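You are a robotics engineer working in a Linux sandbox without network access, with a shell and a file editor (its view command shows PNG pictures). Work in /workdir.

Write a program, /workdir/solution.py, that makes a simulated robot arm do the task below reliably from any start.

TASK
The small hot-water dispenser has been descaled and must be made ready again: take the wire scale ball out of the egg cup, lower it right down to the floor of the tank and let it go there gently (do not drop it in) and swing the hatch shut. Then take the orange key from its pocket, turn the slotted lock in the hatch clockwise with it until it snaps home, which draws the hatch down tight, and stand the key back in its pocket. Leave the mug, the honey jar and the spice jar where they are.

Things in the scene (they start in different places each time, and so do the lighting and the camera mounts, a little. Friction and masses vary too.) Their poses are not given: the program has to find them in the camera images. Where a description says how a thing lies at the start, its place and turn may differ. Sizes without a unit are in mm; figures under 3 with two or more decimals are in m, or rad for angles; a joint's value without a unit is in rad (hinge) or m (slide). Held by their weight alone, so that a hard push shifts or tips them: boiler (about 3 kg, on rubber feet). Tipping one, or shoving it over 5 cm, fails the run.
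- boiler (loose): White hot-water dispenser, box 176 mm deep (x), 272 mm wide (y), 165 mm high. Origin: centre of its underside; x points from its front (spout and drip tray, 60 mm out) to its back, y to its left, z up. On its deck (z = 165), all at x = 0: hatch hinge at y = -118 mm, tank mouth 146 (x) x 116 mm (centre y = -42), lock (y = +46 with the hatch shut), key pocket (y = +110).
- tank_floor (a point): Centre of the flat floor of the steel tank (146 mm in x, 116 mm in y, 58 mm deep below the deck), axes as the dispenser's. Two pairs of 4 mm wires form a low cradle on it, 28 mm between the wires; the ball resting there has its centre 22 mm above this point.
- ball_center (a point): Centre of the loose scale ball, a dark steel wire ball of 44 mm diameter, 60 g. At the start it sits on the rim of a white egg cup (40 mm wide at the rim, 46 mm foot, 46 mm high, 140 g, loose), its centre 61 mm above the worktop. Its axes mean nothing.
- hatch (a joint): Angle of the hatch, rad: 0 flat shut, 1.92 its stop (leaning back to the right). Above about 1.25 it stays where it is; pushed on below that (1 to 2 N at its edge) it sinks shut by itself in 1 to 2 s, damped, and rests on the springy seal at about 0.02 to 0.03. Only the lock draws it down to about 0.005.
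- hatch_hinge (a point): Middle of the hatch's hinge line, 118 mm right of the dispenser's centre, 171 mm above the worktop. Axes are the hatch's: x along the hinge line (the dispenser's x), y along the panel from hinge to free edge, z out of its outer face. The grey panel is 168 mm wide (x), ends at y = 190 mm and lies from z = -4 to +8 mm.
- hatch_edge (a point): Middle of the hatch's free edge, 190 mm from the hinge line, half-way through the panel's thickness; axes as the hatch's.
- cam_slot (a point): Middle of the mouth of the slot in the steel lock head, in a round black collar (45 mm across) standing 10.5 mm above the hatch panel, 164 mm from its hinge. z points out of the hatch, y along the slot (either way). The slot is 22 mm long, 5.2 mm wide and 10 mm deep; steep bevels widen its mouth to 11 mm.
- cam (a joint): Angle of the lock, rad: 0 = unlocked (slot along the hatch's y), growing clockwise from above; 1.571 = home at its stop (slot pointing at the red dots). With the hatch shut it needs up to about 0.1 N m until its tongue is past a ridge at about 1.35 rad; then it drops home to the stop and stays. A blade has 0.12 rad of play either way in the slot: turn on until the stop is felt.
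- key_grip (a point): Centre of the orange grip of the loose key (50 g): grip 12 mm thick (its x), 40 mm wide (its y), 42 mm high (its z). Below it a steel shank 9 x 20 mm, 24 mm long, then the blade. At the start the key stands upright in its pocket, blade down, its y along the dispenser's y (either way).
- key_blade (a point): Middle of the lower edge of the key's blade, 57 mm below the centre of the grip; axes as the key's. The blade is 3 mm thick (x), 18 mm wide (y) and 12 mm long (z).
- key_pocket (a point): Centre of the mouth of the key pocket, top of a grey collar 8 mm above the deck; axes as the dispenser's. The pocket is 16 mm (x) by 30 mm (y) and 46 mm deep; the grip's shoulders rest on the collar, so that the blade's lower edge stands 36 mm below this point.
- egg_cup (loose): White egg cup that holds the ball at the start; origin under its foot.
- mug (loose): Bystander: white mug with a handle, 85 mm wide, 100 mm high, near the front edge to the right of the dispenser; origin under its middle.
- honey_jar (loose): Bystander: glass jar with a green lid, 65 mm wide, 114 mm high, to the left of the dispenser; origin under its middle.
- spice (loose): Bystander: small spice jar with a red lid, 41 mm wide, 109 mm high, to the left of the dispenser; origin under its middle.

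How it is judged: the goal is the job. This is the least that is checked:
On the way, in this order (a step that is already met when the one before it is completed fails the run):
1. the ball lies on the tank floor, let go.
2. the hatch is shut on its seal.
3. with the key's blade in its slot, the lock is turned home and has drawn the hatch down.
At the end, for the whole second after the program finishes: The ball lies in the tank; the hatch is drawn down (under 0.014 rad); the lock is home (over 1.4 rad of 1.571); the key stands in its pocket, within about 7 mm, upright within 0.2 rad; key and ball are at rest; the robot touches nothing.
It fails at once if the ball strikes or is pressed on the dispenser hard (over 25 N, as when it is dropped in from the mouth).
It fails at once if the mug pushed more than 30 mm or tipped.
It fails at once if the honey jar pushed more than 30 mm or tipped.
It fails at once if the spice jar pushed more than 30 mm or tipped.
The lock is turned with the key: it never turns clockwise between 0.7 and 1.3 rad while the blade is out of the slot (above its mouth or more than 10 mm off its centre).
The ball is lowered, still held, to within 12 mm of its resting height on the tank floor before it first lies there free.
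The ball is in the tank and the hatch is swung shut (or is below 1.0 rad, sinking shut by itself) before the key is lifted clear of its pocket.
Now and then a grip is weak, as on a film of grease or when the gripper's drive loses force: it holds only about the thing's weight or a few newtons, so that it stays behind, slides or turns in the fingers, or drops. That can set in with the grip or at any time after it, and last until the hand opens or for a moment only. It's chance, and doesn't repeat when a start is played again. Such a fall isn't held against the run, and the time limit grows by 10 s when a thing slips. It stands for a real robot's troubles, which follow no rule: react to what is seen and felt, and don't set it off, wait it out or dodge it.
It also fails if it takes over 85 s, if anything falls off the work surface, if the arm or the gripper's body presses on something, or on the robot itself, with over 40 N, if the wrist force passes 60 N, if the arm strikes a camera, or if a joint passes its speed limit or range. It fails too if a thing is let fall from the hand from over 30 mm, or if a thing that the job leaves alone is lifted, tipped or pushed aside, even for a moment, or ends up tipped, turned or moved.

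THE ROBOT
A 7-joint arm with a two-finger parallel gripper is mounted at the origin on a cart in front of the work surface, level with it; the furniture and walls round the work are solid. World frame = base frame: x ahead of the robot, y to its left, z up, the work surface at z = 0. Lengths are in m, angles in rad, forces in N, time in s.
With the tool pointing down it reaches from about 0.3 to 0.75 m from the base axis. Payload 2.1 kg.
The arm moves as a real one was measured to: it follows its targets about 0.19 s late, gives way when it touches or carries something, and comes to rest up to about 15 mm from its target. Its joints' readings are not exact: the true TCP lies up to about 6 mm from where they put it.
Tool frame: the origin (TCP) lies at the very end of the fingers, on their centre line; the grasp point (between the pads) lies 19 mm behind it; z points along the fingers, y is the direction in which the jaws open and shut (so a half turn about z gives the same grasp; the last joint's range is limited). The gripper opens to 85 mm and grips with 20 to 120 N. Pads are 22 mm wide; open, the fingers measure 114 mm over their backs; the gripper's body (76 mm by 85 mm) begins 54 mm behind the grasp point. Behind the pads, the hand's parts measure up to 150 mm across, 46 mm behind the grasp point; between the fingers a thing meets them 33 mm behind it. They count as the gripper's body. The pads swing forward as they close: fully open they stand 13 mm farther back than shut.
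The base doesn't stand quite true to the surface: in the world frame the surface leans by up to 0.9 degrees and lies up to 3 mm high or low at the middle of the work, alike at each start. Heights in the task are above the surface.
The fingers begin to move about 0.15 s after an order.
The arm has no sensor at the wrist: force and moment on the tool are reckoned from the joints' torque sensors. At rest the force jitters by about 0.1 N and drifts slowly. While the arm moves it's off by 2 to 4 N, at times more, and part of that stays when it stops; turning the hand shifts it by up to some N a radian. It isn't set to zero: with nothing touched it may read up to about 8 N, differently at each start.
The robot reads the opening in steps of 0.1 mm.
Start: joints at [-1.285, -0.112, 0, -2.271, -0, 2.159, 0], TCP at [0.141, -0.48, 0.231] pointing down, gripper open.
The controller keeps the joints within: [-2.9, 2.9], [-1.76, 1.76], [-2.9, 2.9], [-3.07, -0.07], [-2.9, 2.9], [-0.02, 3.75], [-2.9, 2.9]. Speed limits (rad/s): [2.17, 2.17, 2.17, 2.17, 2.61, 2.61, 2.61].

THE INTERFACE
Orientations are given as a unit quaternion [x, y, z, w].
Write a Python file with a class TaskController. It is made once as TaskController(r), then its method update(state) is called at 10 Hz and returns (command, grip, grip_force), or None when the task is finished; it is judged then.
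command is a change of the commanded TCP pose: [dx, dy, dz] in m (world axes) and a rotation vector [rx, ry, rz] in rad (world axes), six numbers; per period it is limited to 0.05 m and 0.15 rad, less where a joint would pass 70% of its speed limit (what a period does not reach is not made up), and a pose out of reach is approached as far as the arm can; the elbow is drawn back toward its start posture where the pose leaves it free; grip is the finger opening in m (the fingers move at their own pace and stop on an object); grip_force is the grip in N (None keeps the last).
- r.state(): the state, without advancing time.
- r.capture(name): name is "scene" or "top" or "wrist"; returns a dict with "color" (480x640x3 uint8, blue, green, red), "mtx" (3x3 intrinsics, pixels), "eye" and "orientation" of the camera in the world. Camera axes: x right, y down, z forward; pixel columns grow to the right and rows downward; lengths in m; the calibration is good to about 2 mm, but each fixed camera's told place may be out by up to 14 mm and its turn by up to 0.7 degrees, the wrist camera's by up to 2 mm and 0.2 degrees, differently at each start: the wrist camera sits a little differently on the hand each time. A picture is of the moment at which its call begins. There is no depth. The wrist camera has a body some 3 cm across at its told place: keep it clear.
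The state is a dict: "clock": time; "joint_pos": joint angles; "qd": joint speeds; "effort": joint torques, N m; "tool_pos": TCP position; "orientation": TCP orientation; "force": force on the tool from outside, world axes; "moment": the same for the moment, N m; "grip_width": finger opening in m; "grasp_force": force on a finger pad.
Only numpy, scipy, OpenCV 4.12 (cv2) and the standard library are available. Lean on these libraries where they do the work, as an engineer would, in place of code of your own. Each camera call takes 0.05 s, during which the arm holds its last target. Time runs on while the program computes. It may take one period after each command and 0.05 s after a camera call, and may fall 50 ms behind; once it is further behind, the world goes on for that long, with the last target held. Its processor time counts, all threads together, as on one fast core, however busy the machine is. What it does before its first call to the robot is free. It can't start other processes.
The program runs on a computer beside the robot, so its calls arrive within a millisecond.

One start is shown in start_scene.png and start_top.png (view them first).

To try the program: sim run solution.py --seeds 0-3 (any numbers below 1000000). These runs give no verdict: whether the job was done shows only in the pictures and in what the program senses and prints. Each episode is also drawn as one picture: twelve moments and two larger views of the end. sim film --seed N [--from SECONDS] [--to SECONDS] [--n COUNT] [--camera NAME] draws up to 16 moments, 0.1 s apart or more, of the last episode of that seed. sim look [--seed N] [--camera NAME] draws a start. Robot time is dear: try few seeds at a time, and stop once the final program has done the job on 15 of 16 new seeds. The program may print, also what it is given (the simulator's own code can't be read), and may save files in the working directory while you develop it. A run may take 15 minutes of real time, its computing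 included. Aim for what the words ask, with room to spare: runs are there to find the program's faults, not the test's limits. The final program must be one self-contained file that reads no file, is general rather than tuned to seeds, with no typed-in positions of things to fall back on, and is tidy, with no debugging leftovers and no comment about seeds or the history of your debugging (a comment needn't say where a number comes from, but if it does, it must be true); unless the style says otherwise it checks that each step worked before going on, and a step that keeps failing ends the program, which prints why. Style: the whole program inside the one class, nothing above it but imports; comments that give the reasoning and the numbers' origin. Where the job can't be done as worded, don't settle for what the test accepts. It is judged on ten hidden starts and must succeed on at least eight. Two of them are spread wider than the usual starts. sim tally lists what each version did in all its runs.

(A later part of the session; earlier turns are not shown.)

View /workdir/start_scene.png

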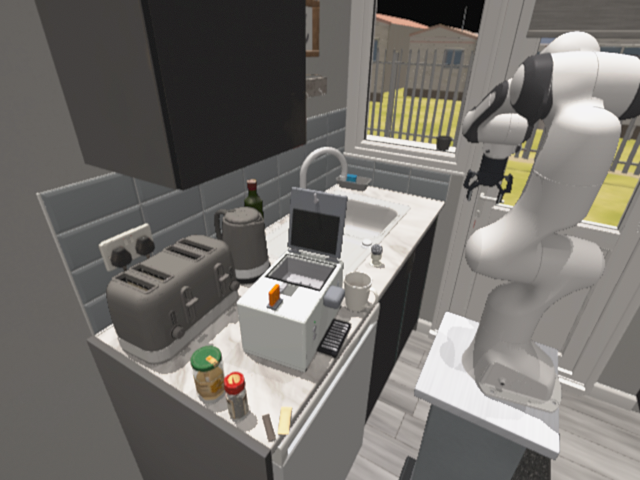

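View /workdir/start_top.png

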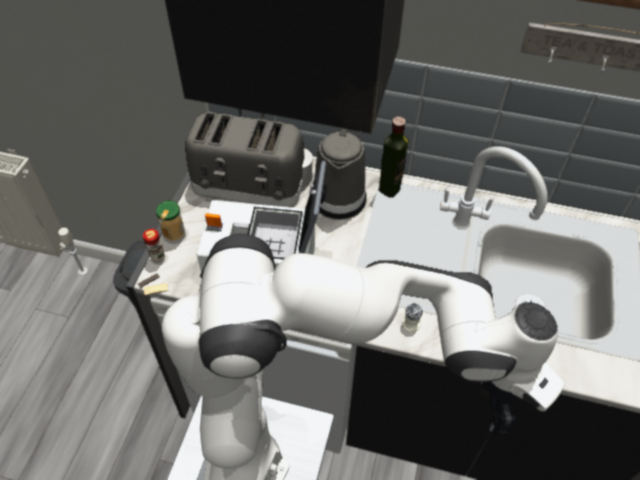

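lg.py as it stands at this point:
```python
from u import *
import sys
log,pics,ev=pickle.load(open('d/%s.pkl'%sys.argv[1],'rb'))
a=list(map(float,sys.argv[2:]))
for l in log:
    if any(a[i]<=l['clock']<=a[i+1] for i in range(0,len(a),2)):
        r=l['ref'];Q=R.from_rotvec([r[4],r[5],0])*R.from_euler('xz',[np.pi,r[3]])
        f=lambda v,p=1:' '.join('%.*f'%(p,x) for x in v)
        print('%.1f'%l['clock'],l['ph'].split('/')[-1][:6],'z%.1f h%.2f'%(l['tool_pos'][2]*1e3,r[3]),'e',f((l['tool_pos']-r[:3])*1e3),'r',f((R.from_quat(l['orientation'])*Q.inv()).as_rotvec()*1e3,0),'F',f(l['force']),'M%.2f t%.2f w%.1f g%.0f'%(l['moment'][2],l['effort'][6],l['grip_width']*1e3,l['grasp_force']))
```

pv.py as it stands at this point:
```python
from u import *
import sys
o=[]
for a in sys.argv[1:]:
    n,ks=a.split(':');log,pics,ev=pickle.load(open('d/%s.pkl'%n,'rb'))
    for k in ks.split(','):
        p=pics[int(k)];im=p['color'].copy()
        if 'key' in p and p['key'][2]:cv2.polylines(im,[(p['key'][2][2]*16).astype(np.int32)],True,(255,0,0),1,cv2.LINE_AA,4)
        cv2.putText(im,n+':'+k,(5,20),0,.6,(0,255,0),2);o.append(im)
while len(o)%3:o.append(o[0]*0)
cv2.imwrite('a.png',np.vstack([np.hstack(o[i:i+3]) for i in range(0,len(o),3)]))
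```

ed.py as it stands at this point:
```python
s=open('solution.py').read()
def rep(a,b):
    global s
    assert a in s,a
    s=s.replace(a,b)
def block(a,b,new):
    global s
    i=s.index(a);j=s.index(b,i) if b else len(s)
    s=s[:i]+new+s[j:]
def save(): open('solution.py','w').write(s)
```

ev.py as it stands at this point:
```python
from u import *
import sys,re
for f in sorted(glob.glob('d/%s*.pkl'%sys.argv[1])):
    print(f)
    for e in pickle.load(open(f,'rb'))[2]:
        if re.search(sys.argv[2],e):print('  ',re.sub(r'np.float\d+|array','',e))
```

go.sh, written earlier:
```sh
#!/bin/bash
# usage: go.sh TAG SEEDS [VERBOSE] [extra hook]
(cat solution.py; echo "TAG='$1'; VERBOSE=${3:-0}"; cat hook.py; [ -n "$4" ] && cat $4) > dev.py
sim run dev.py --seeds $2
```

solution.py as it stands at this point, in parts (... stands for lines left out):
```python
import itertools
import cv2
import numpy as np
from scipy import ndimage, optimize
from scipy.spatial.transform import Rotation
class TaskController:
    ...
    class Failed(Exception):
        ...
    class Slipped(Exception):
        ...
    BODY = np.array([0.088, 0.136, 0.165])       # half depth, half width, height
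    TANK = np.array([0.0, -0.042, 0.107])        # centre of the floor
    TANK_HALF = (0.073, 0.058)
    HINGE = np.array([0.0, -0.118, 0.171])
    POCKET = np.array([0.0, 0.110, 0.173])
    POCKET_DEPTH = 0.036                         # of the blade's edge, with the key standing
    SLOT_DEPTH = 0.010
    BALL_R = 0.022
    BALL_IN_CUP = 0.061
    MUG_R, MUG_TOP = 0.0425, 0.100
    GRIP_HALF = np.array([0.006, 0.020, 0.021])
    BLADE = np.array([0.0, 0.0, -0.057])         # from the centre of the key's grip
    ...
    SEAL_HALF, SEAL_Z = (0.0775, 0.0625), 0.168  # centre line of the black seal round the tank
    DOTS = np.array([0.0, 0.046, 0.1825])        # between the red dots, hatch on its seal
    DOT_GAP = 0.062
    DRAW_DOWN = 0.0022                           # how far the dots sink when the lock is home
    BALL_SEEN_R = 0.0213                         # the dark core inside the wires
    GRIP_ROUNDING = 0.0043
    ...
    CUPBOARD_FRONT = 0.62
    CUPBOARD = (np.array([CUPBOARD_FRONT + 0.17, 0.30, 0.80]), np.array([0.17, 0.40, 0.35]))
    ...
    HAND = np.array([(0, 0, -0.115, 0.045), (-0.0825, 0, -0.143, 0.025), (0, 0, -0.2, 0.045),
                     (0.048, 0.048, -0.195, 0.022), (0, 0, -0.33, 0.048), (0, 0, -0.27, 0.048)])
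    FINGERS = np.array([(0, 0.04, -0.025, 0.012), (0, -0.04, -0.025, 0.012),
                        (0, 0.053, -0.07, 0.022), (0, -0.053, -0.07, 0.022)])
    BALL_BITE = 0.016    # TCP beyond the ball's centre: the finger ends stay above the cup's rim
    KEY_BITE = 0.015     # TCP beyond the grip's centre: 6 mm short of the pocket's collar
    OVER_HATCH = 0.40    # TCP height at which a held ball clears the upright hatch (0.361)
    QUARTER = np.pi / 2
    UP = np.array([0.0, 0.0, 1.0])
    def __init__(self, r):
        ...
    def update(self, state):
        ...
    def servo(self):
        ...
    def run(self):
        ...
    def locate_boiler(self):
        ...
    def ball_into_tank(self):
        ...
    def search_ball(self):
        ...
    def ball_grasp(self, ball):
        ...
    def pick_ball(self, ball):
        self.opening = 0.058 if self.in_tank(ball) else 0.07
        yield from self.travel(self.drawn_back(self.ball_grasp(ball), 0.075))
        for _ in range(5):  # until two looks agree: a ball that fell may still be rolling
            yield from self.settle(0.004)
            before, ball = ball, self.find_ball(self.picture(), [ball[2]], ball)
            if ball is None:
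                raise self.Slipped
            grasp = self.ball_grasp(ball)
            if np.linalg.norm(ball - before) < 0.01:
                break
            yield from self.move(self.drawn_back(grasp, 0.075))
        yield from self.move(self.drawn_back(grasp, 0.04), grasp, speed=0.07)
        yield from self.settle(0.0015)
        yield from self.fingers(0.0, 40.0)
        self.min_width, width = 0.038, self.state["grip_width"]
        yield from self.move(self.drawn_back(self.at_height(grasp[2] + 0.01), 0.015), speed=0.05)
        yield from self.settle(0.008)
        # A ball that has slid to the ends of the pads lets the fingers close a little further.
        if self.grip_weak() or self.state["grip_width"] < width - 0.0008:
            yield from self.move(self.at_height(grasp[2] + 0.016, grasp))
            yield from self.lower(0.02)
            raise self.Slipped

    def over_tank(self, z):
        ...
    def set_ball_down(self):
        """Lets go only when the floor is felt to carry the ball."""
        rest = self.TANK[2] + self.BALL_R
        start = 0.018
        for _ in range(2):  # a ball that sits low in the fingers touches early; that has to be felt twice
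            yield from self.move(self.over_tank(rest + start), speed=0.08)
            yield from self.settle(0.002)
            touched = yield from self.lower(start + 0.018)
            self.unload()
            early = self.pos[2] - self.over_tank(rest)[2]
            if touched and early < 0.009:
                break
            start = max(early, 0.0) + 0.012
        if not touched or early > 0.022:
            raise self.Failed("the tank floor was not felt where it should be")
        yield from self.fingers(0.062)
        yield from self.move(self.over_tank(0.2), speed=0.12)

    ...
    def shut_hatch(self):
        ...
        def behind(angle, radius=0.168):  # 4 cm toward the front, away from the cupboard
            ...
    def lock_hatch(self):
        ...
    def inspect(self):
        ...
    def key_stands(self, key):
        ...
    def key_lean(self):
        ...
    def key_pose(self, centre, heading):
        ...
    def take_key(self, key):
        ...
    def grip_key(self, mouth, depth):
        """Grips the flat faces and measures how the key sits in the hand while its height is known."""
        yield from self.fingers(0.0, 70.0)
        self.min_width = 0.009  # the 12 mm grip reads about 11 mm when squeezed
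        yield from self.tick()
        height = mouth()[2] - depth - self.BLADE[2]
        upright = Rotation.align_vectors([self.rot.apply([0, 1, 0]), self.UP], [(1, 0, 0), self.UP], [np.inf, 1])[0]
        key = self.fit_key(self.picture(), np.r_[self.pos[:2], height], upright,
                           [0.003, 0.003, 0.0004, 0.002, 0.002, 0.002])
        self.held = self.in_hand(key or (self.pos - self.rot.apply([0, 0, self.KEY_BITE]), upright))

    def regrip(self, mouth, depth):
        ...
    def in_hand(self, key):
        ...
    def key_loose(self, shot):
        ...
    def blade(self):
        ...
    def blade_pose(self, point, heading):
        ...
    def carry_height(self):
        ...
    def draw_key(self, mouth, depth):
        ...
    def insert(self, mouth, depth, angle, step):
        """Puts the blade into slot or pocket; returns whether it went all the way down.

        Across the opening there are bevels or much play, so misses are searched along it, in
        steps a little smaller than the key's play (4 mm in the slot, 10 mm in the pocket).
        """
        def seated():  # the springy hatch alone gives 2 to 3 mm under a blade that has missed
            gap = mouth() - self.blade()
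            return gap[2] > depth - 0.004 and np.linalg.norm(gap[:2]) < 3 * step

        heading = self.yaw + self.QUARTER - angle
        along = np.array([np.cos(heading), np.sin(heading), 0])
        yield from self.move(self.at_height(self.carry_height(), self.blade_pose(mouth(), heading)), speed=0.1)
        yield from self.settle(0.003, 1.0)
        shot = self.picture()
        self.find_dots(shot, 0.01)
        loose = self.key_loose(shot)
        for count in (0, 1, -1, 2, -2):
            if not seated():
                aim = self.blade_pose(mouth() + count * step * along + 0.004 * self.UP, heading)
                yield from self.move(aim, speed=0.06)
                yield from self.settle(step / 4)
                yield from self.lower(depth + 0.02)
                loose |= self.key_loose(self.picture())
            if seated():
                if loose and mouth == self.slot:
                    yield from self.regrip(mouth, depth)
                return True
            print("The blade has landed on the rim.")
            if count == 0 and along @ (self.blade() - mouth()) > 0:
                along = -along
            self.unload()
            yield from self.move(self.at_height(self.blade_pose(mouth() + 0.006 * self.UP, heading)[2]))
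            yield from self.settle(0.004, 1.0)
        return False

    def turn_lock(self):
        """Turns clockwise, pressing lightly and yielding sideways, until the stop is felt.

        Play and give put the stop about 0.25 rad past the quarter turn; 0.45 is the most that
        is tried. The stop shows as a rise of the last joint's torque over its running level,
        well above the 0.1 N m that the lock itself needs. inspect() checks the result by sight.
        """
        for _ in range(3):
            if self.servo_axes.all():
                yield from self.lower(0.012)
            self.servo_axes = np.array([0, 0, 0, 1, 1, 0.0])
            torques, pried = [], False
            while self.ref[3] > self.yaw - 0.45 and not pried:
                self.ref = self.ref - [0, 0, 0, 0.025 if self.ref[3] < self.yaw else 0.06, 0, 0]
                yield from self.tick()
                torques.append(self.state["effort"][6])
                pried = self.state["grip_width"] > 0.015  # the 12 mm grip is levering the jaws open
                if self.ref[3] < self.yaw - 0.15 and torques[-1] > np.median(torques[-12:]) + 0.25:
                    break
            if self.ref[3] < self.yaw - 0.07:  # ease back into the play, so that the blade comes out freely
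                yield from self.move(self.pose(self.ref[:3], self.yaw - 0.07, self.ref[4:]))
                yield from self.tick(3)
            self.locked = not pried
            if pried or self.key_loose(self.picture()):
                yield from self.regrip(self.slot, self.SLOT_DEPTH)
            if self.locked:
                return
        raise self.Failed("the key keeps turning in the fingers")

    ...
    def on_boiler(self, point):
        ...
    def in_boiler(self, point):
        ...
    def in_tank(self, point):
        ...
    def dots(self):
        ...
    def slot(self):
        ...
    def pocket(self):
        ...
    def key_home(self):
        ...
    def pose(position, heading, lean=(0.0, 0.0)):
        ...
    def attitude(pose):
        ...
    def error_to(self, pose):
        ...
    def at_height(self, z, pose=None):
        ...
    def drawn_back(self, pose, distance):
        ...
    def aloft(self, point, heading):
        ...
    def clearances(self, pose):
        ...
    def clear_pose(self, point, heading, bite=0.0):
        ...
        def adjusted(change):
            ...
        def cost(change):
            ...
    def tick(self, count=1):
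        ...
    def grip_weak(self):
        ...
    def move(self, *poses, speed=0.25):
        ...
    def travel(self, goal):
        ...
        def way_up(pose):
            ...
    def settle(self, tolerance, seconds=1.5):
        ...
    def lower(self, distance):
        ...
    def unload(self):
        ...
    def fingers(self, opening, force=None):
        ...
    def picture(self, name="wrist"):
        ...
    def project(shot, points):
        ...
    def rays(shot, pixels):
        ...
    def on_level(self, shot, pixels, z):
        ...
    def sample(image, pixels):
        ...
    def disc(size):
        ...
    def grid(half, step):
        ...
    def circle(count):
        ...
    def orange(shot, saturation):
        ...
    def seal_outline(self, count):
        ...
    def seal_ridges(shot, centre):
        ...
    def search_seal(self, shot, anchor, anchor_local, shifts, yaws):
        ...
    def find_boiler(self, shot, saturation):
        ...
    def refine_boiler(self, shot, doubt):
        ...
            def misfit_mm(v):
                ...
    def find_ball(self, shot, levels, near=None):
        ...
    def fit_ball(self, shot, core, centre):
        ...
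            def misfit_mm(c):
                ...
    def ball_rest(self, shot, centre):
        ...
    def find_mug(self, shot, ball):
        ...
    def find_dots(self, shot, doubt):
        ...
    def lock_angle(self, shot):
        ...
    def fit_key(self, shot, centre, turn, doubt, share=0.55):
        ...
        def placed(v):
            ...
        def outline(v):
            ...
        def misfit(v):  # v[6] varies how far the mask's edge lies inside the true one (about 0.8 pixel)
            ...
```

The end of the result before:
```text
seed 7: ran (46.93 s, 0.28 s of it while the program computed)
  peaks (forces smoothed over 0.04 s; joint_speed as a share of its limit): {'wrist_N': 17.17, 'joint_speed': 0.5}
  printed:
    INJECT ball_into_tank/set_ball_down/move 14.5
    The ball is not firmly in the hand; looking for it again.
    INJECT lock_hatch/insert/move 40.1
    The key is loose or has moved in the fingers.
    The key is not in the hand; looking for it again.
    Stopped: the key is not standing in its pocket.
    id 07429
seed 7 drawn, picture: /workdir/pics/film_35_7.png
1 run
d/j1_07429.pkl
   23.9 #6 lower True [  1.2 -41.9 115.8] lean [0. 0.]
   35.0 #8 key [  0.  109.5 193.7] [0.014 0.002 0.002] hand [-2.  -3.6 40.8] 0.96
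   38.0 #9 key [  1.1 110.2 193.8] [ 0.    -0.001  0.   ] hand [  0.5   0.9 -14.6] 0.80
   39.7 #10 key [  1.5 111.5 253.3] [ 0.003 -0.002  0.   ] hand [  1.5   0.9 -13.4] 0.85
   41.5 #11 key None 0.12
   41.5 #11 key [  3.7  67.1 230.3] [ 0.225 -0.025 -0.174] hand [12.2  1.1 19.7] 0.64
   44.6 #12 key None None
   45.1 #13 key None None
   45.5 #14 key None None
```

```bash
cd /workdir; python3 lg.py j1_07429 14.9 16 40 42.6; python3 pv.py j1_07429:10,11,12
```

View /workdir/a.png

```text
14.9 move z203.4 h-1.71 e 0.7 -2.0 35.3 r 2 -3 -4 F 1.5 -4.2 1.0 M-0.07 t0.29 w47.0 g0
15.0 move z194.6 h-1.71 e 0.7 -2.4 38.8 r 2 -4 -4 F 0.8 -3.5 0.8 M-0.07 t0.28 w47.0 g0
15.1 move z183.1 h-1.71 e 0.5 -2.5 38.3 r 1 -4 -4 F 1.3 -3.0 0.7 M-0.03 t0.32 w47.0 g0
15.2 move z170.2 h-1.71 e 0.2 -2.3 34.1 r 1 -2 -4 F 0.6 -3.5 0.3 M-0.09 t0.26 w41.1 g0
15.3 finger z157.5 h-1.71 e 0.0 0.0 -15.0 r 1 -0 -1 F 0.8 -3.5 1.8 M-0.08 t0.26 w26.2 g0
15.4 finger z148.5 h-1.71 e 1.3 1.0 -24.0 r 2 -3 -1 F -5.9 -2.2 28.0 M-0.04 t0.19 w11.7 g25
15.5 finger z156.0 h-1.71 e 5.6 2.4 -16.5 r 3 -15 1 F -0.4 -2.6 -0.2 M-0.13 t0.09 w9.8 g0
15.6 finger z162.8 h-1.71 e 6.4 1.8 -9.7 r 1 -20 0 F 0.6 -3.6 0.5 M-0.12 t0.08 w24.6 g0
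15.7 finger z166.4 h-1.71 e 5.5 0.7 -6.2 r -2 -19 -1 F 0.4 -3.6 0.4 M-0.11 t0.05 w39.6 g0
15.8 finger z167.5 h-1.71 e 3.9 -0.1 -5.1 r -4 -15 -1 F 0.4 -2.3 -0.2 M-0.05 t0.06 w54.5 g0
15.9 finger z168.3 h-1.71 e 2.2 -1.0 -4.2 r -6 -10 -2 F 0.6 -1.4 -0.1 M-0.01 t0.06 w58.0 g0
40.1 move z244.1 h1.31 e 9.1 39.3 -0.7 r -2 -1 117 F -2.7 -1.5 0.4 M0.25 t0.67 w11.1 g69
40.2 move z244.4 h1.27 e 12.4 42.6 -0.4 r -5 0 130 F -1.7 -0.7 0.4 M0.17 t0.58 w11.1 g68
40.3 move z244.4 h1.26 e 12.9 35.0 -0.4 r -8 4 112 F -2.1 -1.2 0.0 M0.19 t0.54 w12.5 g0
40.4 move z245.0 h1.25 e 10.7 19.6 0.2 r -10 8 75 F -1.4 -2.8 0.0 M0.16 t0.49 w9.2 g71
40.5 settle z247.3 h1.25 e 8.3 11.7 2.6 r -3 6 46 F -0.9 5.0 -0.7 M0.17 t0.57 w9.2 g71
40.6 settle z251.0 h1.25 e 5.8 11.6 6.3 r 3 -1 32 F -1.2 3.2 -1.2 M0.22 t0.57 w9.2 g71
40.7 settle z252.5 h1.25 e 3.5 11.1 7.7 r 4 -4 24 F -0.0 3.2 -0.0 M0.17 t0.53 w9.2 g71
40.8 settle z251.9 h1.25 e 2.5 10.6 7.2 r 6 -7 18 F 0.5 3.3 0.6 M0.17 t0.54 w9.2 g71
40.9 settle z250.7 h1.25 e 2.2 10.5 6.0 r 7 -9 13 F 0.4 3.4 2.2 M0.21 t0.55 w9.2 g71
41.0 settle z250.0 h1.25 e 2.1 10.2 5.3 r 7 -9 9 F 0.2 4.2 2.8 M0.19 t0.55 w9.2 g71
41.1 settle z249.8 h1.25 e 2.1 9.8 5.0 r 7 -8 7 F -0.1 4.5 2.8 M0.21 t0.59 w9.2 g71
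41.2 settle z249.6 h1.25 e 2.2 9.3 4.8 r 6 -8 5 F -0.2 4.9 3.3 M0.23 t0.60 w9.2 g71
41.3 settle z249.2 h1.25 e 2.2 8.9 4.4 r 6 -8 5 F 0.1 5.5 4.1 M0.21 t0.58 w9.2 g71
41.4 settle z248.8 h1.25 e 2.2 8.6 4.0 r 6 -8 4 F -0.4 6.2 4.9 M0.23 t0.60 w9.2 g71
41.5 move z248.5 h1.25 e 2.4 8.9 1.1 r 26 -14 3 F 0.0 6.6 5.2 M0.22 t0.58 w9.2 g71
41.6 move z248.3 h1.25 e 3.0 10.3 -6.3 r 77 -30 2 F -0.7 7.9 5.4 M0.25 t0.64 w9.2 g71
41.7 move z248.4 h1.25 e 3.8 13.0 -15.2 r 139 -51 1 F -0.0 7.0 5.3 M0.23 t0.64 w9.2 g71
41.8 move z248.8 h1.25 e 2.6 13.6 -22.1 r 178 -63 -1 F 2.3 5.9 3.0 M0.17 t0.58 w9.2 g70
41.9 move z252.0 h1.25 e -3.0 7.5 -22.0 r 153 -48 0 F 2.6 5.1 -1.7 M0.12 t0.49 w9.0 g68
42.0 finger z258.7 h1.25 e 0.0 0.0 -15.0 r 27 -5 1 F 1.0 4.0 -1.1 M0.22 t0.53 w8.9 g68
42.1 finger z265.2 h1.25 e -2.7 -5.8 -8.4 r -23 17 0 F -2.5 -1.7 0.3 M0.18 t0.47 w8.9 g69
42.2 finger z265.6 h1.25 e -3.8 -9.8 -8.0 r -35 26 -4 F -2.6 -1.8 -0.0 M0.18 t0.38 w14.9 g0
42.3 finger z265.2 h1.25 e -3.3 -12.1 -8.4 r -35 26 -9 F -3.0 -3.4 0.3 M0.24 t0.46 w29.8 g0
42.4 finger z265.3 h1.25 e -3.1 -12.4 -8.4 r -35 26 -9 F -3.9 -2.8 0.1 M0.25 t0.48 w44.1 g0
42.5 finger z265.9 h1.25 e -3.0 -12.4 -7.7 r -35 25 -9 F -3.7 -3.2 -0.0 M0.27 t0.38 w45.0 g0
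```

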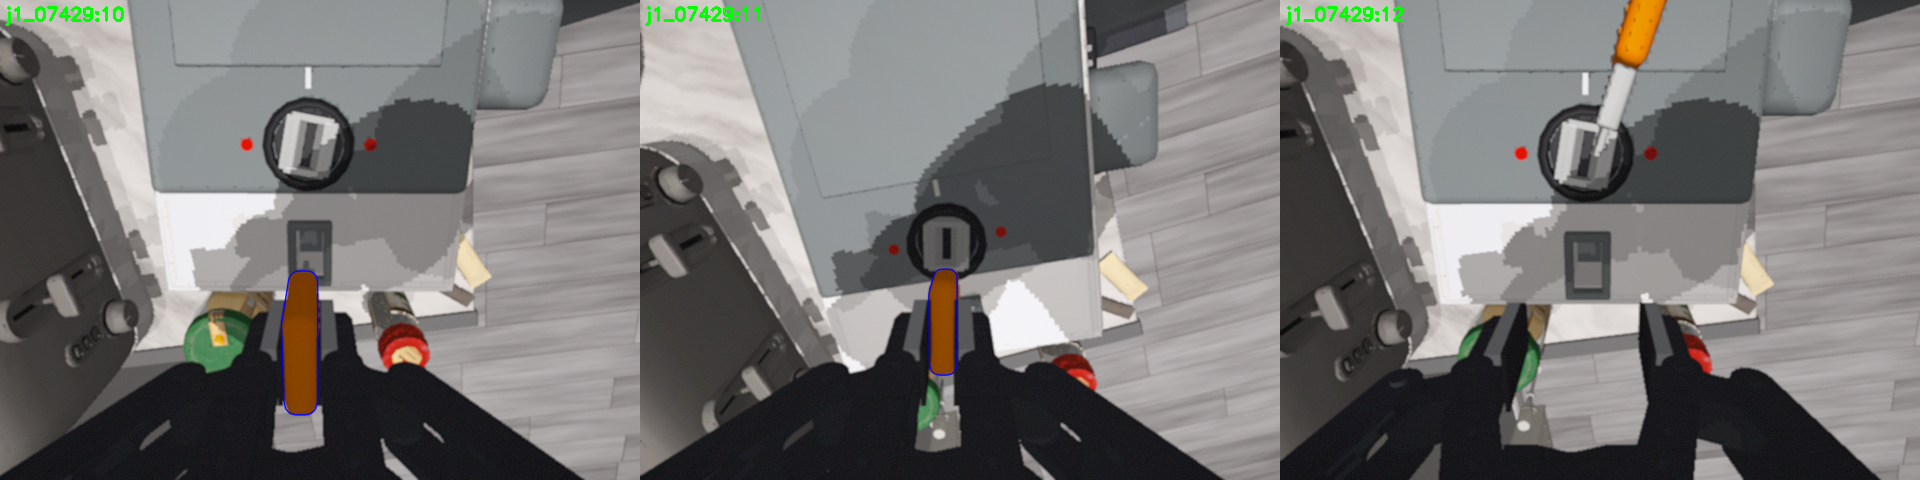

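```bash
cd /workdir; python3 - <<'E'
from ed import *
rep("self.min_width = 0.009  # the 12 mm grip reads about 11 mm when squeezed","self.min_width = 0.005  # squeezed by the very ends of the pads, the grip reads under 9 mm")
rep("self.min_width, width = 0.038,","self.min_width, width = 0.034,")
rep("self.over_tank(rest + start), speed=0.08)","self.over_tank(rest + start), speed=0.05)")
block("        heading = self.yaw + self.QUARTER - angle\n","    def turn_lock",'''        def rise(z):
            self.unload()
            self.ref = np.r_[self.pos[:2], self.ref[2:]]  # a blade that has caught is not dragged on
            yield from self.move(self.at_height(z), speed=0.06)
            yield from self.settle(0.004, 1.0)

        heading = self.yaw + self.QUARTER - angle
        along = np.array([np.cos(heading), np.sin(heading), 0])
        yield from self.move(self.at_height(self.carry_height(), self.blade_pose(mouth(), heading)), speed=0.1)
        yield from self.settle(0.003, 1.0)
        shot = self.picture()
        self.find_dots(shot, 0.01)
        loose = self.key_loose(shot)
        if loose and not seated():
            yield from rise(max(self.pos[2], self.blade_pose(mouth() + 0.008 * self.UP, heading)[2]))
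            if mouth == self.slot:
                return False  # the slot is too narrow for a doubtful grip: back to the pocket for a new one
        for count in (0, 1, -1, 2, -2):
            if not seated():
                aim = self.blade_pose(mouth() + count * step * along + 0.004 * self.UP, heading)
                yield from self.move(aim, speed=0.06)
                yield from self.settle(step / 4)
                yield from self.lower(depth + 0.02)
                loose |= self.key_loose(self.picture())
            if seated():
                if loose and mouth == self.slot:
                    yield from self.regrip(mouth, depth)
                return True
            print("The blade has landed on the rim.")
            if count == 0 and along @ (self.blade() - mouth()) > 0:
                along = -along
            yield from rise(self.blade_pose(mouth() + 0.006 * self.UP, heading)[2])
        return False

''')
save()
E
./go.sh j2 7 0 inj_j1.py; python3 ev.py j2 'key|lower'
```

```text
seed 7: ran (77.9 s, 0.3 s of it while the program computed)
  peaks (forces smoothed over 0.04 s; joint_speed as a share of its limit): {'wrist_N': 12.22, 'joint_speed': 0.5}
  printed:
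    INJECT ball_into_tank/set_ball_down/move 14.5
    The ball is not firmly in the hand; looking for it again.
    INJECT lock_hatch/insert/move 41.2
    The key is loose or has moved in the fingers.
    The key is loose or has moved in the fingers.
    The key is loose or has moved in the fingers.
    Done: ball in the tank, hatch locked, key in its pocket.
    id 07429
seed 7 drawn, picture: /workdir/pics/film_36_7.png
1 run
d/j2_07429.pkl
   25.1 #6 lower True [  0.1 -42.8 113.3] lean [0. 0.]
   36.2 #8 key [  0.  109.5 193.7] [ 0.017  0.001 -0.   ] hand [-2.  -3.6 41.4] 0.94
   39.1 #9 key [  1.1 110.5 193.8] [ 0.    -0.001  0.   ] hand [  0.9   0.9 -14.7] 0.83
   40.9 #10 key [  1.6 111.6 253.4] [ 0.002 -0.002  0.   ] hand [  1.7   1.  -13.6] 0.86
   42.6 #11 key None 0.31
   42.6 #11 key [  2.2  65.  230.8] [ 0.292 -0.03  -0.178] hand [ 7.   0.7 19.6] 0.62
   45.9 #12 key None 0.62
   45.9 #12 key [  0.8 111.1 251.3] [-0.076 -0.004 -0.002] hand [ 7.1  1.  21.1] 0.67
   51.3 #12 lower True [ -0.2 110.6 129.6] lean [-0.2   0.03]
   51.3 #13 key None 0.55
   51.3 #13 key None 0.51
   53.6 #14 key [  0.6 107.5 193.5] [0.011 0.014 0.004] hand [-1.4  1.8 38.8] 0.99
   56.1 #15 key [  1.6 108.5 193.8] [ 0.  0. -0.] hand [  0.6   0.9 -14.4] 0.85
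   57.7 #16 key [  0.8 109.4 253.2] [0.005 0.001 0.   ] hand [  1.4   1.  -13.3] 0.87
   59.1 #17 key [ -1.7  47.  256.7] [ 0.002  0.007 -0.176] hand [  1.4   1.  -13.4] 0.87
   62.9 #17 lower True [  0.5  46.5 180.1] lean [ 0. -0.]
   62.9 #18 key [  0.5  47.  236.7] [ 0.004 -0.003 -0.179] hand [  1.3   0.9 -14. ] 0.87
   67.3 #19 key [  1.7  44.9 236.2] [ 0.003 -0.    -1.67 ] hand [  1.2   0.9 -13.7] 0.93
   68.5 #20 key [  4.6  46.5 253.8] [ 0.001  0.001 -1.642] hand [  1.1   0.9 -14.2] 0.92
   70.9 #21 key [ -0.2 109.  252.6] [0.003 0.001 0.001] hand [  1.4   1.  -13.3] 0.87
   74.6 #21 lower True [  0.9 109.8 136.9] lean [ 0. -0.]
   74.6 #22 key [  0.8 110.5 193. ] [ 0.    -0.004  0.001] hand [  1.3   1.  -13.5] 0.86
   76.5 #23 key [  1.7 109.2 193.6] [0.009 0.01  0.007] hand [ 0.6  2.4 39.5] 1.00
```

```bash
cd /workdir; python3 -m pyflakes solution.py 2>&1 | head -3; awk 'length>120{print FILENAME": "FNR}' solution.py; grep -n '_raw\|seed' solution.py; sim run solution.py --seeds 100-107
```

```text
seed 100: ran (59.56 s, 0.06 s of it while the program computed)
  peaks (forces smoothed over 0.04 s; joint_speed as a share of its limit): {'wrist_N': 8.03, 'joint_speed': 0.5}
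  printed:
    The key is loose or has moved in the fingers.
    Done: ball in the tank, hatch locked, key in its pocket.
seed 101: ran (53.23 s, 0.13 s of it while the program computed)
  peaks (forces smoothed over 0.04 s; joint_speed as a share of its limit): {'wrist_N': 6.27, 'joint_speed': 0.49}
  printed:
    Done: ball in the tank, hatch locked, key in its pocket.
seed 102: ran (55.61 s, 0.11 s of it while the program computed)
  peaks (forces smoothed over 0.04 s; joint_speed as a share of its limit): {'wrist_N': 5.52, 'joint_speed': 0.5}
  printed:
    Done: ball in the tank, hatch locked, key in its pocket.
seed 103: ran (53.45 s, 0.05 s of it while the program computed)
  peaks (forces smoothed over 0.04 s; joint_speed as a share of its limit): {'wrist_N': 7.35, 'joint_speed': 0.49}
  printed:
    Done: ball in the tank, hatch locked, key in its pocket.
seed 104: ran (51.6 s, 0.1 s of it while the program computed)
  peaks (forces smoothed over 0.04 s; joint_speed as a share of its limit): {'wrist_N': 7.77, 'joint_speed': 0.5}
  printed:
    Done: ball in the tank, hatch locked, key in its pocket.
seed 105: ran (54.38 s, 0.17 s of it while the program computed)
  peaks (forces smoothed over 0.04 s; joint_speed as a share of its limit): {'wrist_N': 6.76, 'joint_speed': 0.5}
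  printed:
    Done: ball in the tank, hatch locked, key in its pocket.
seed 106: ran (52.35 s, 0.05 s of it while the program computed)
  peaks (forces smoothed over 0.04 s; joint_speed as a share of its limit): {'wrist_N': 6.33, 'joint_speed': 0.5}
  printed:
    Done: ball in the tank, hatch locked, key in its pocket.
seed 107: ran (52.03 s, 0.12 s of it while the program computed)
  peaks (forces smoothed over 0.04 s; joint_speed as a share of its limit): {'wrist_N': 8.03, 'joint_speed': 0.5}
  printed:
    Done: ball in the tank, hatch locked, key in its pocket.
seed 100 drawn, picture: /workdir/pics/film_44_100.png
seed 101 drawn, picture: /workdir/pics/film_44_101.png
seed 102 drawn, picture: /workdir/pics/film_44_102.png
seed 103 drawn, picture: /workdir/pics/film_44_103.png
seed 104 drawn, picture: /workdir/pics/film_44_104.png
seed 105 drawn, picture: /workdir/pics/film_44_105.png
seed 106 drawn, picture: /workdir/pics/film_44_106.png
seed 107 drawn, picture: /workdir/pics/film_44_107.png
8 run
```

```bash
cd /workdir; sim run solution.py --seeds 108-115 | grep -v drawn; python3 - <<'E'
import cv2,glob,numpy as np
o=[]
for s in range(100,116):
    im=cv2.imread(glob.glob('pics/film_*_%d.png'%s)[-1])
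    z=lambda a:cv2.resize(a[90:210,80:200],(220,220),interpolation=cv2.INTER_CUBIC)
    t=np.hstack([z(im[:225,:300]),z(im[450:675,900:]),im[760:980,180:400]]);cv2.putText(t,str(s),(3,18),0,.6,(0,255,0),2);o.append(t)
o+=[o[0]*0]*2
cv2.imwrite('a.png',np.vstack([np.hstack(o[i:i+3]) for i in range(0,18,3)]))
E
```

View /workdir/a.png

```text
seed 108: ran (60.23 s, 0.23 s of it while the program computed)
  peaks (forces smoothed over 0.04 s; joint_speed as a share of its limit): {'wrist_N': 4.97, 'joint_speed': 0.5}
  printed:
    The ball is not firmly in the hand; looking for it again.
    Done: ball in the tank, hatch locked, key in its pocket.
seed 109: ran (51.38 s, 0.08 s of it while the program computed)
  peaks (forces smoothed over 0.04 s; joint_speed as a share of its limit): {'wrist_N': 5.02, 'joint_speed': 0.5}
  printed:
    Done: ball in the tank, hatch locked, key in its pocket.
seed 110: ran (53.83 s, 0.12 s of it while the program computed)
  peaks (forces smoothed over 0.04 s; joint_speed as a share of its limit): {'wrist_N': 5.33, 'joint_speed': 0.5}
  printed:
    Done: ball in the tank, hatch locked, key in its pocket.
seed 111: ran (51.91 s, 0.11 s of it while the program computed)
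  peaks (forces smoothed over 0.04 s; joint_speed as a share of its limit): {'wrist_N': 8.86, 'joint_speed': 0.5}
  printed:
    Done: ball in the tank, hatch locked, key in its pocket.
seed 112: ran (52.26 s, 0.16 s of it while the program computed)
  peaks (forces smoothed over 0.04 s; joint_speed as a share of its limit): {'wrist_N': 8.35, 'joint_speed': 0.52}
  printed:
    Done: ball in the tank, hatch locked, key in its pocket.
seed 113: ran (52.4 s, 0.1 s of it while the program computed)
  peaks (forces smoothed over 0.04 s; joint_speed as a share of its limit): {'wrist_N': 5.55, 'joint_speed': 0.49}
  printed:
    Done: ball in the tank, hatch locked, key in its pocket.
seed 114: ran (53.93 s, 0.12 s of it while the program computed)
  peaks (forces smoothed over 0.04 s; joint_speed as a share of its limit): {'wrist_N': 8.44, 'joint_speed': 0.49}
  printed:
    Done: ball in the tank, hatch locked, key in its pocket.
seed 115: ran (53.97 s, 0.17 s of it while the program computed)
  peaks (forces smoothed over 0.04 s; joint_speed as a share of its limit): {'wrist_N': 6.14, 'joint_speed': 0.5}
  printed:
    Done: ball in the tank, hatch locked, key in its pocket.
8 run
```

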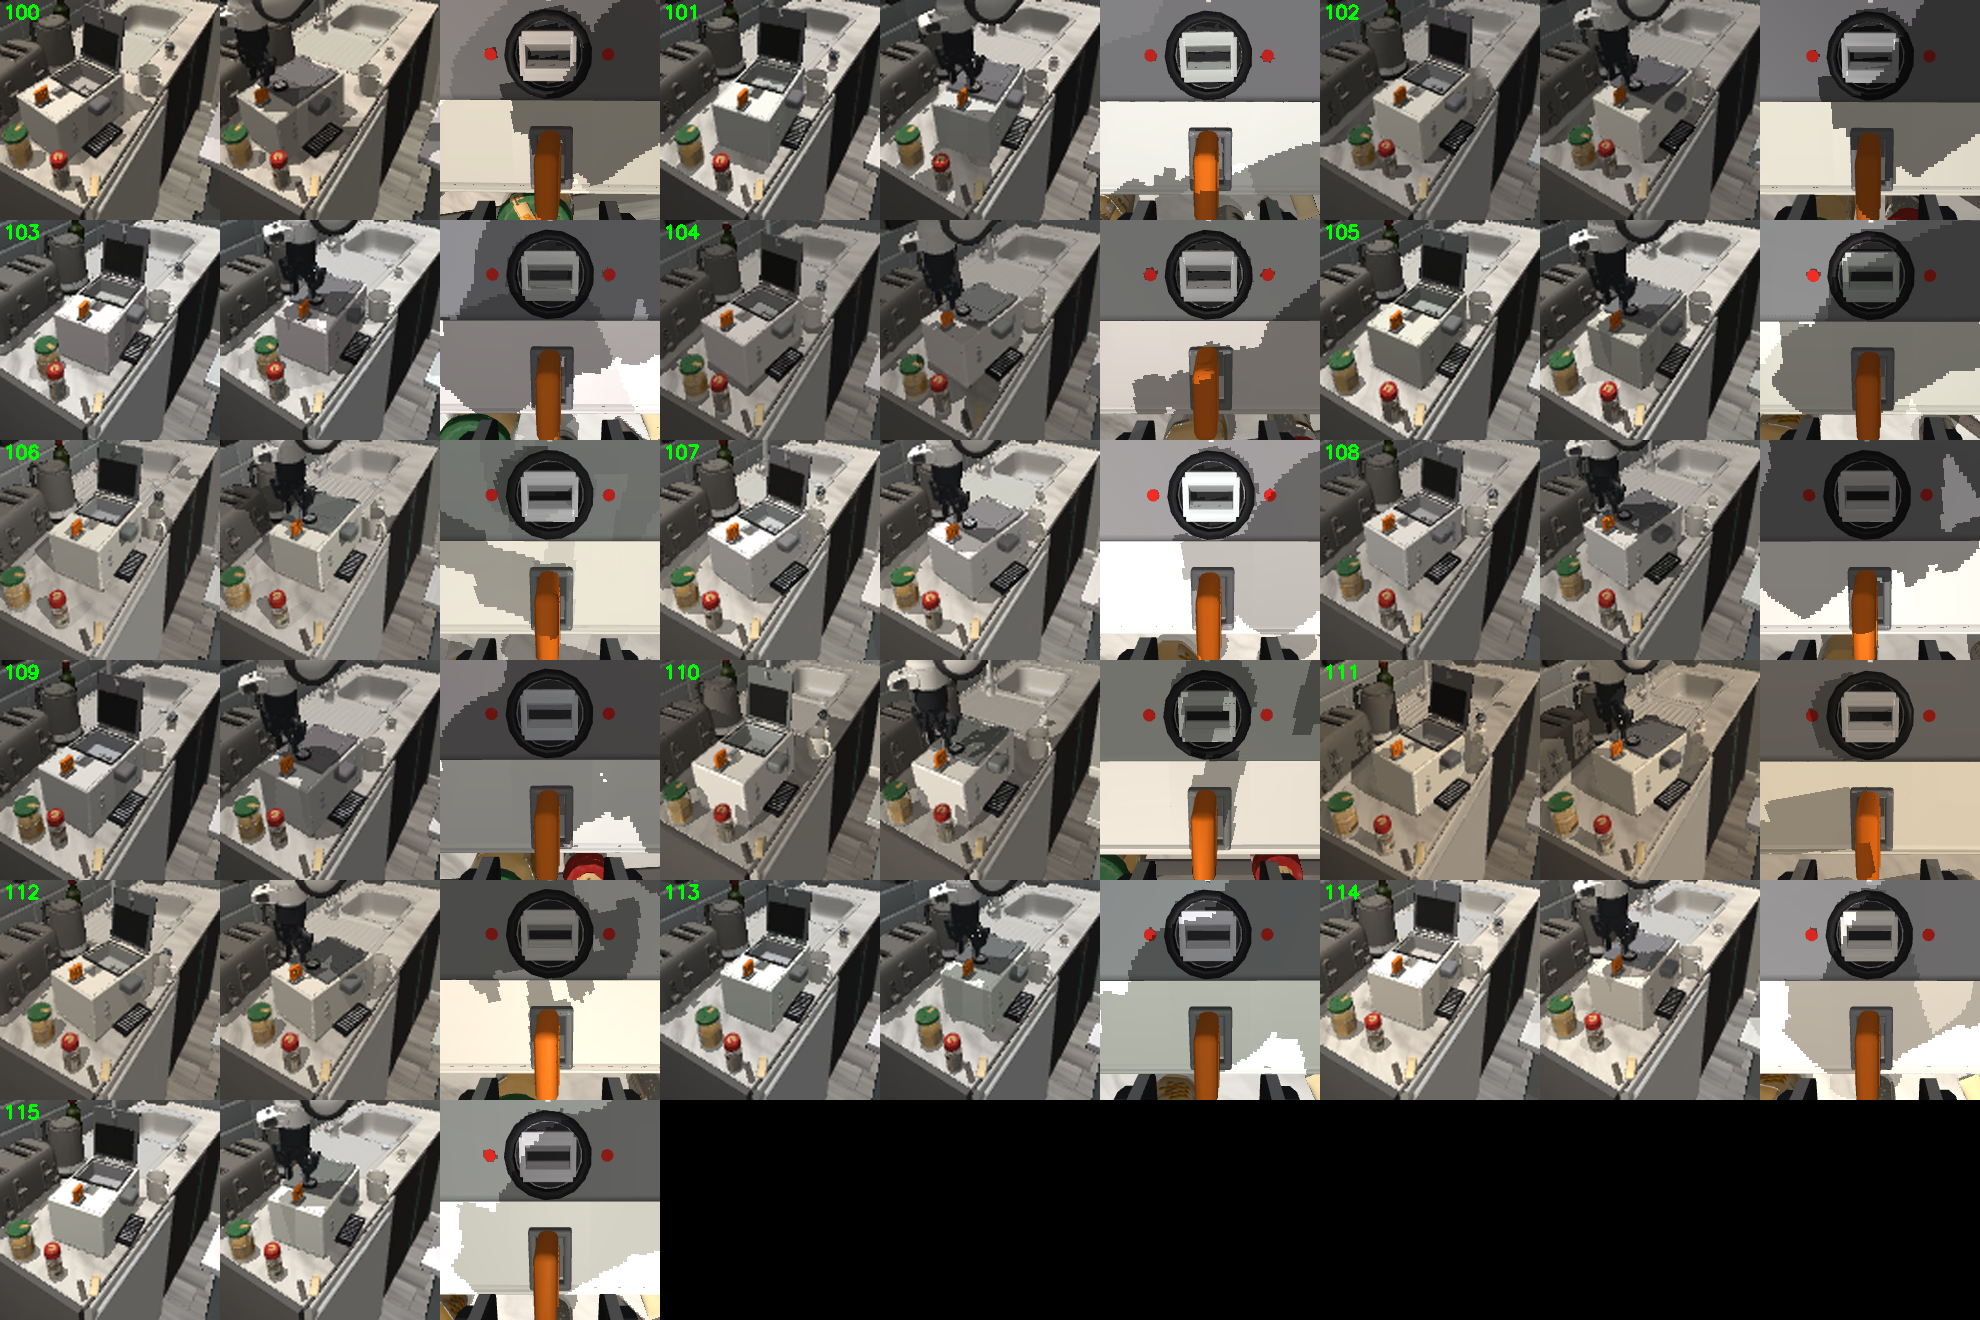

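```bash
cd /workdir; a=$(sim film --seed 108 --from 9 --to 17 --n 8 --camera wrist | grep -o '/work.*png'); b=$(sim film --seed 100 --from 30 --to 56 --n 16 --camera wrist| grep -o '/work.*png'); python3 -c "
import cv2,numpy as np
cv2.imwrite('a.png',np.vstack([cv2.imread('$a'),cv2.imread('$b')]))"; sim tally; wc -l solution.py; grep -n 'open(\|pickle' solution.py
```

View /workdir/a.png

```text
versions 1-2: 10 runs
version 3, dev.py: 2 runs, on seeds 0-1; peak wrist force 8 N, highest fall 0 mm, largest shift of a thing to be left alone 2 mm
version 4, dev.py: 4 runs, on seeds 2-5; peak wrist force 8 N, highest fall 0 mm, largest shift of a thing to be left alone 2 mm
version 5, dev.py: 8 runs, on seeds 6-13; peak wrist force 15 N, highest fall 1 mm, largest shift of a thing to be left alone 6 mm
version 6, dev.py: 5 runs, on seeds 9,14-17; peak wrist force 6 N, highest fall 0 mm, largest shift of a thing to be left alone 3 mm
version 7, dev.py: 1 runs, on seeds 14; peak wrist force 11 N, highest fall 0 mm, largest shift of a thing to be left alone 4 mm
version 8, dev.py: 1 runs, on seeds 15; peak wrist force 5 N, highest fall 20 mm, largest shift of a thing to be left alone 5 mm
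version 9, dev.py: 1 runs, on seeds 7; peak wrist force 20 N, highest fall 58 mm, largest shift of a thing to be left alone 2 mm
version 10, dev.py: 1 runs, on seeds 17; peak wrist force 7 N, highest fall 0 mm, largest shift of a thing to be left alone 2 mm
version 11, dev.py: 1 runs, on seeds 3; peak wrist force 7 N, highest fall 297 mm, largest shift of a thing to be left alone 0 mm
version 12, dev.py: 1 runs, on seeds 7; peak wrist force 17 N, highest fall 67 mm, largest shift of a thing to be left alone 2 mm
version 13, dev.py: 1 runs, on seeds 7; peak wrist force 12 N, highest fall 58 mm, largest shift of a thing to be left alone 2 mm
version 14, solution.py as it stands: 16 runs, on seeds 100-115; peak wrist force 9 N, highest fall 0 mm, largest shift of a thing to be left alone 3 mm
936 solution.py
```

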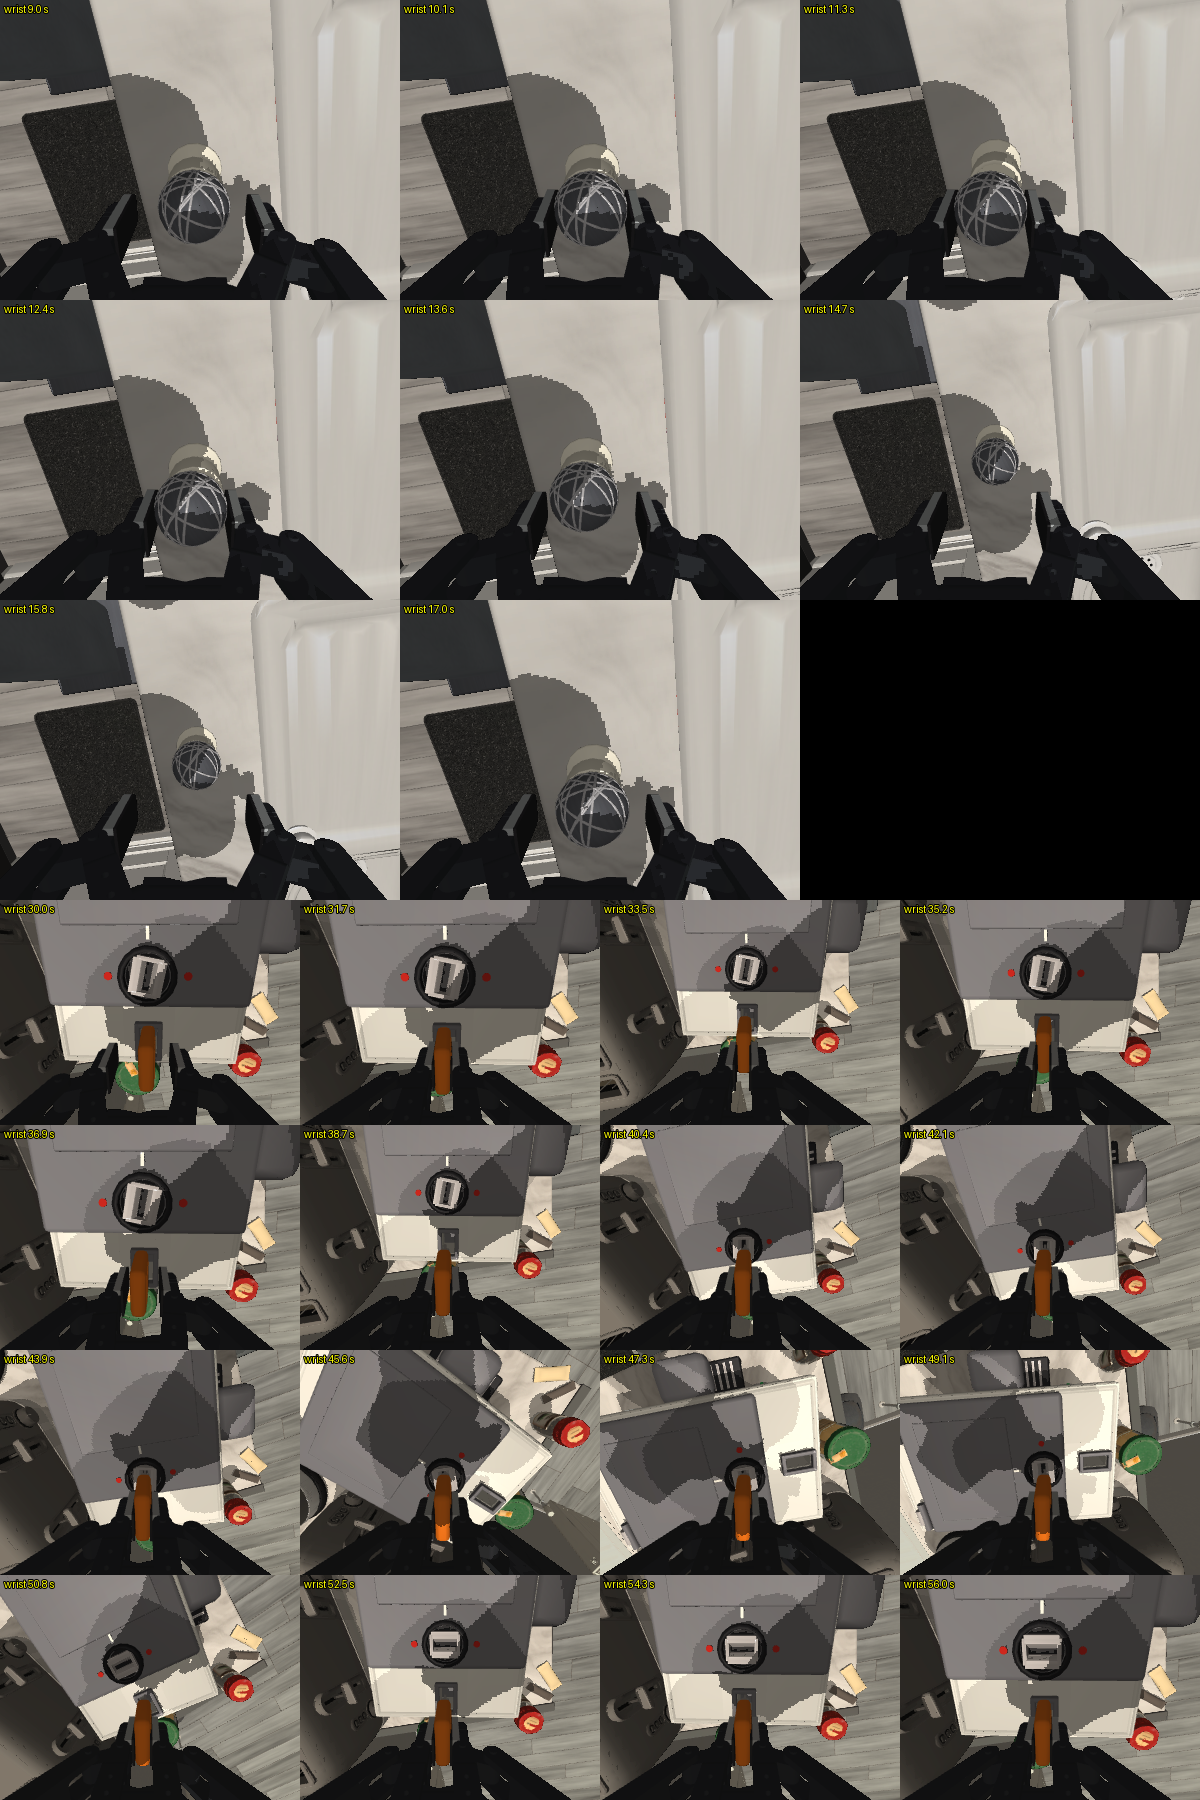

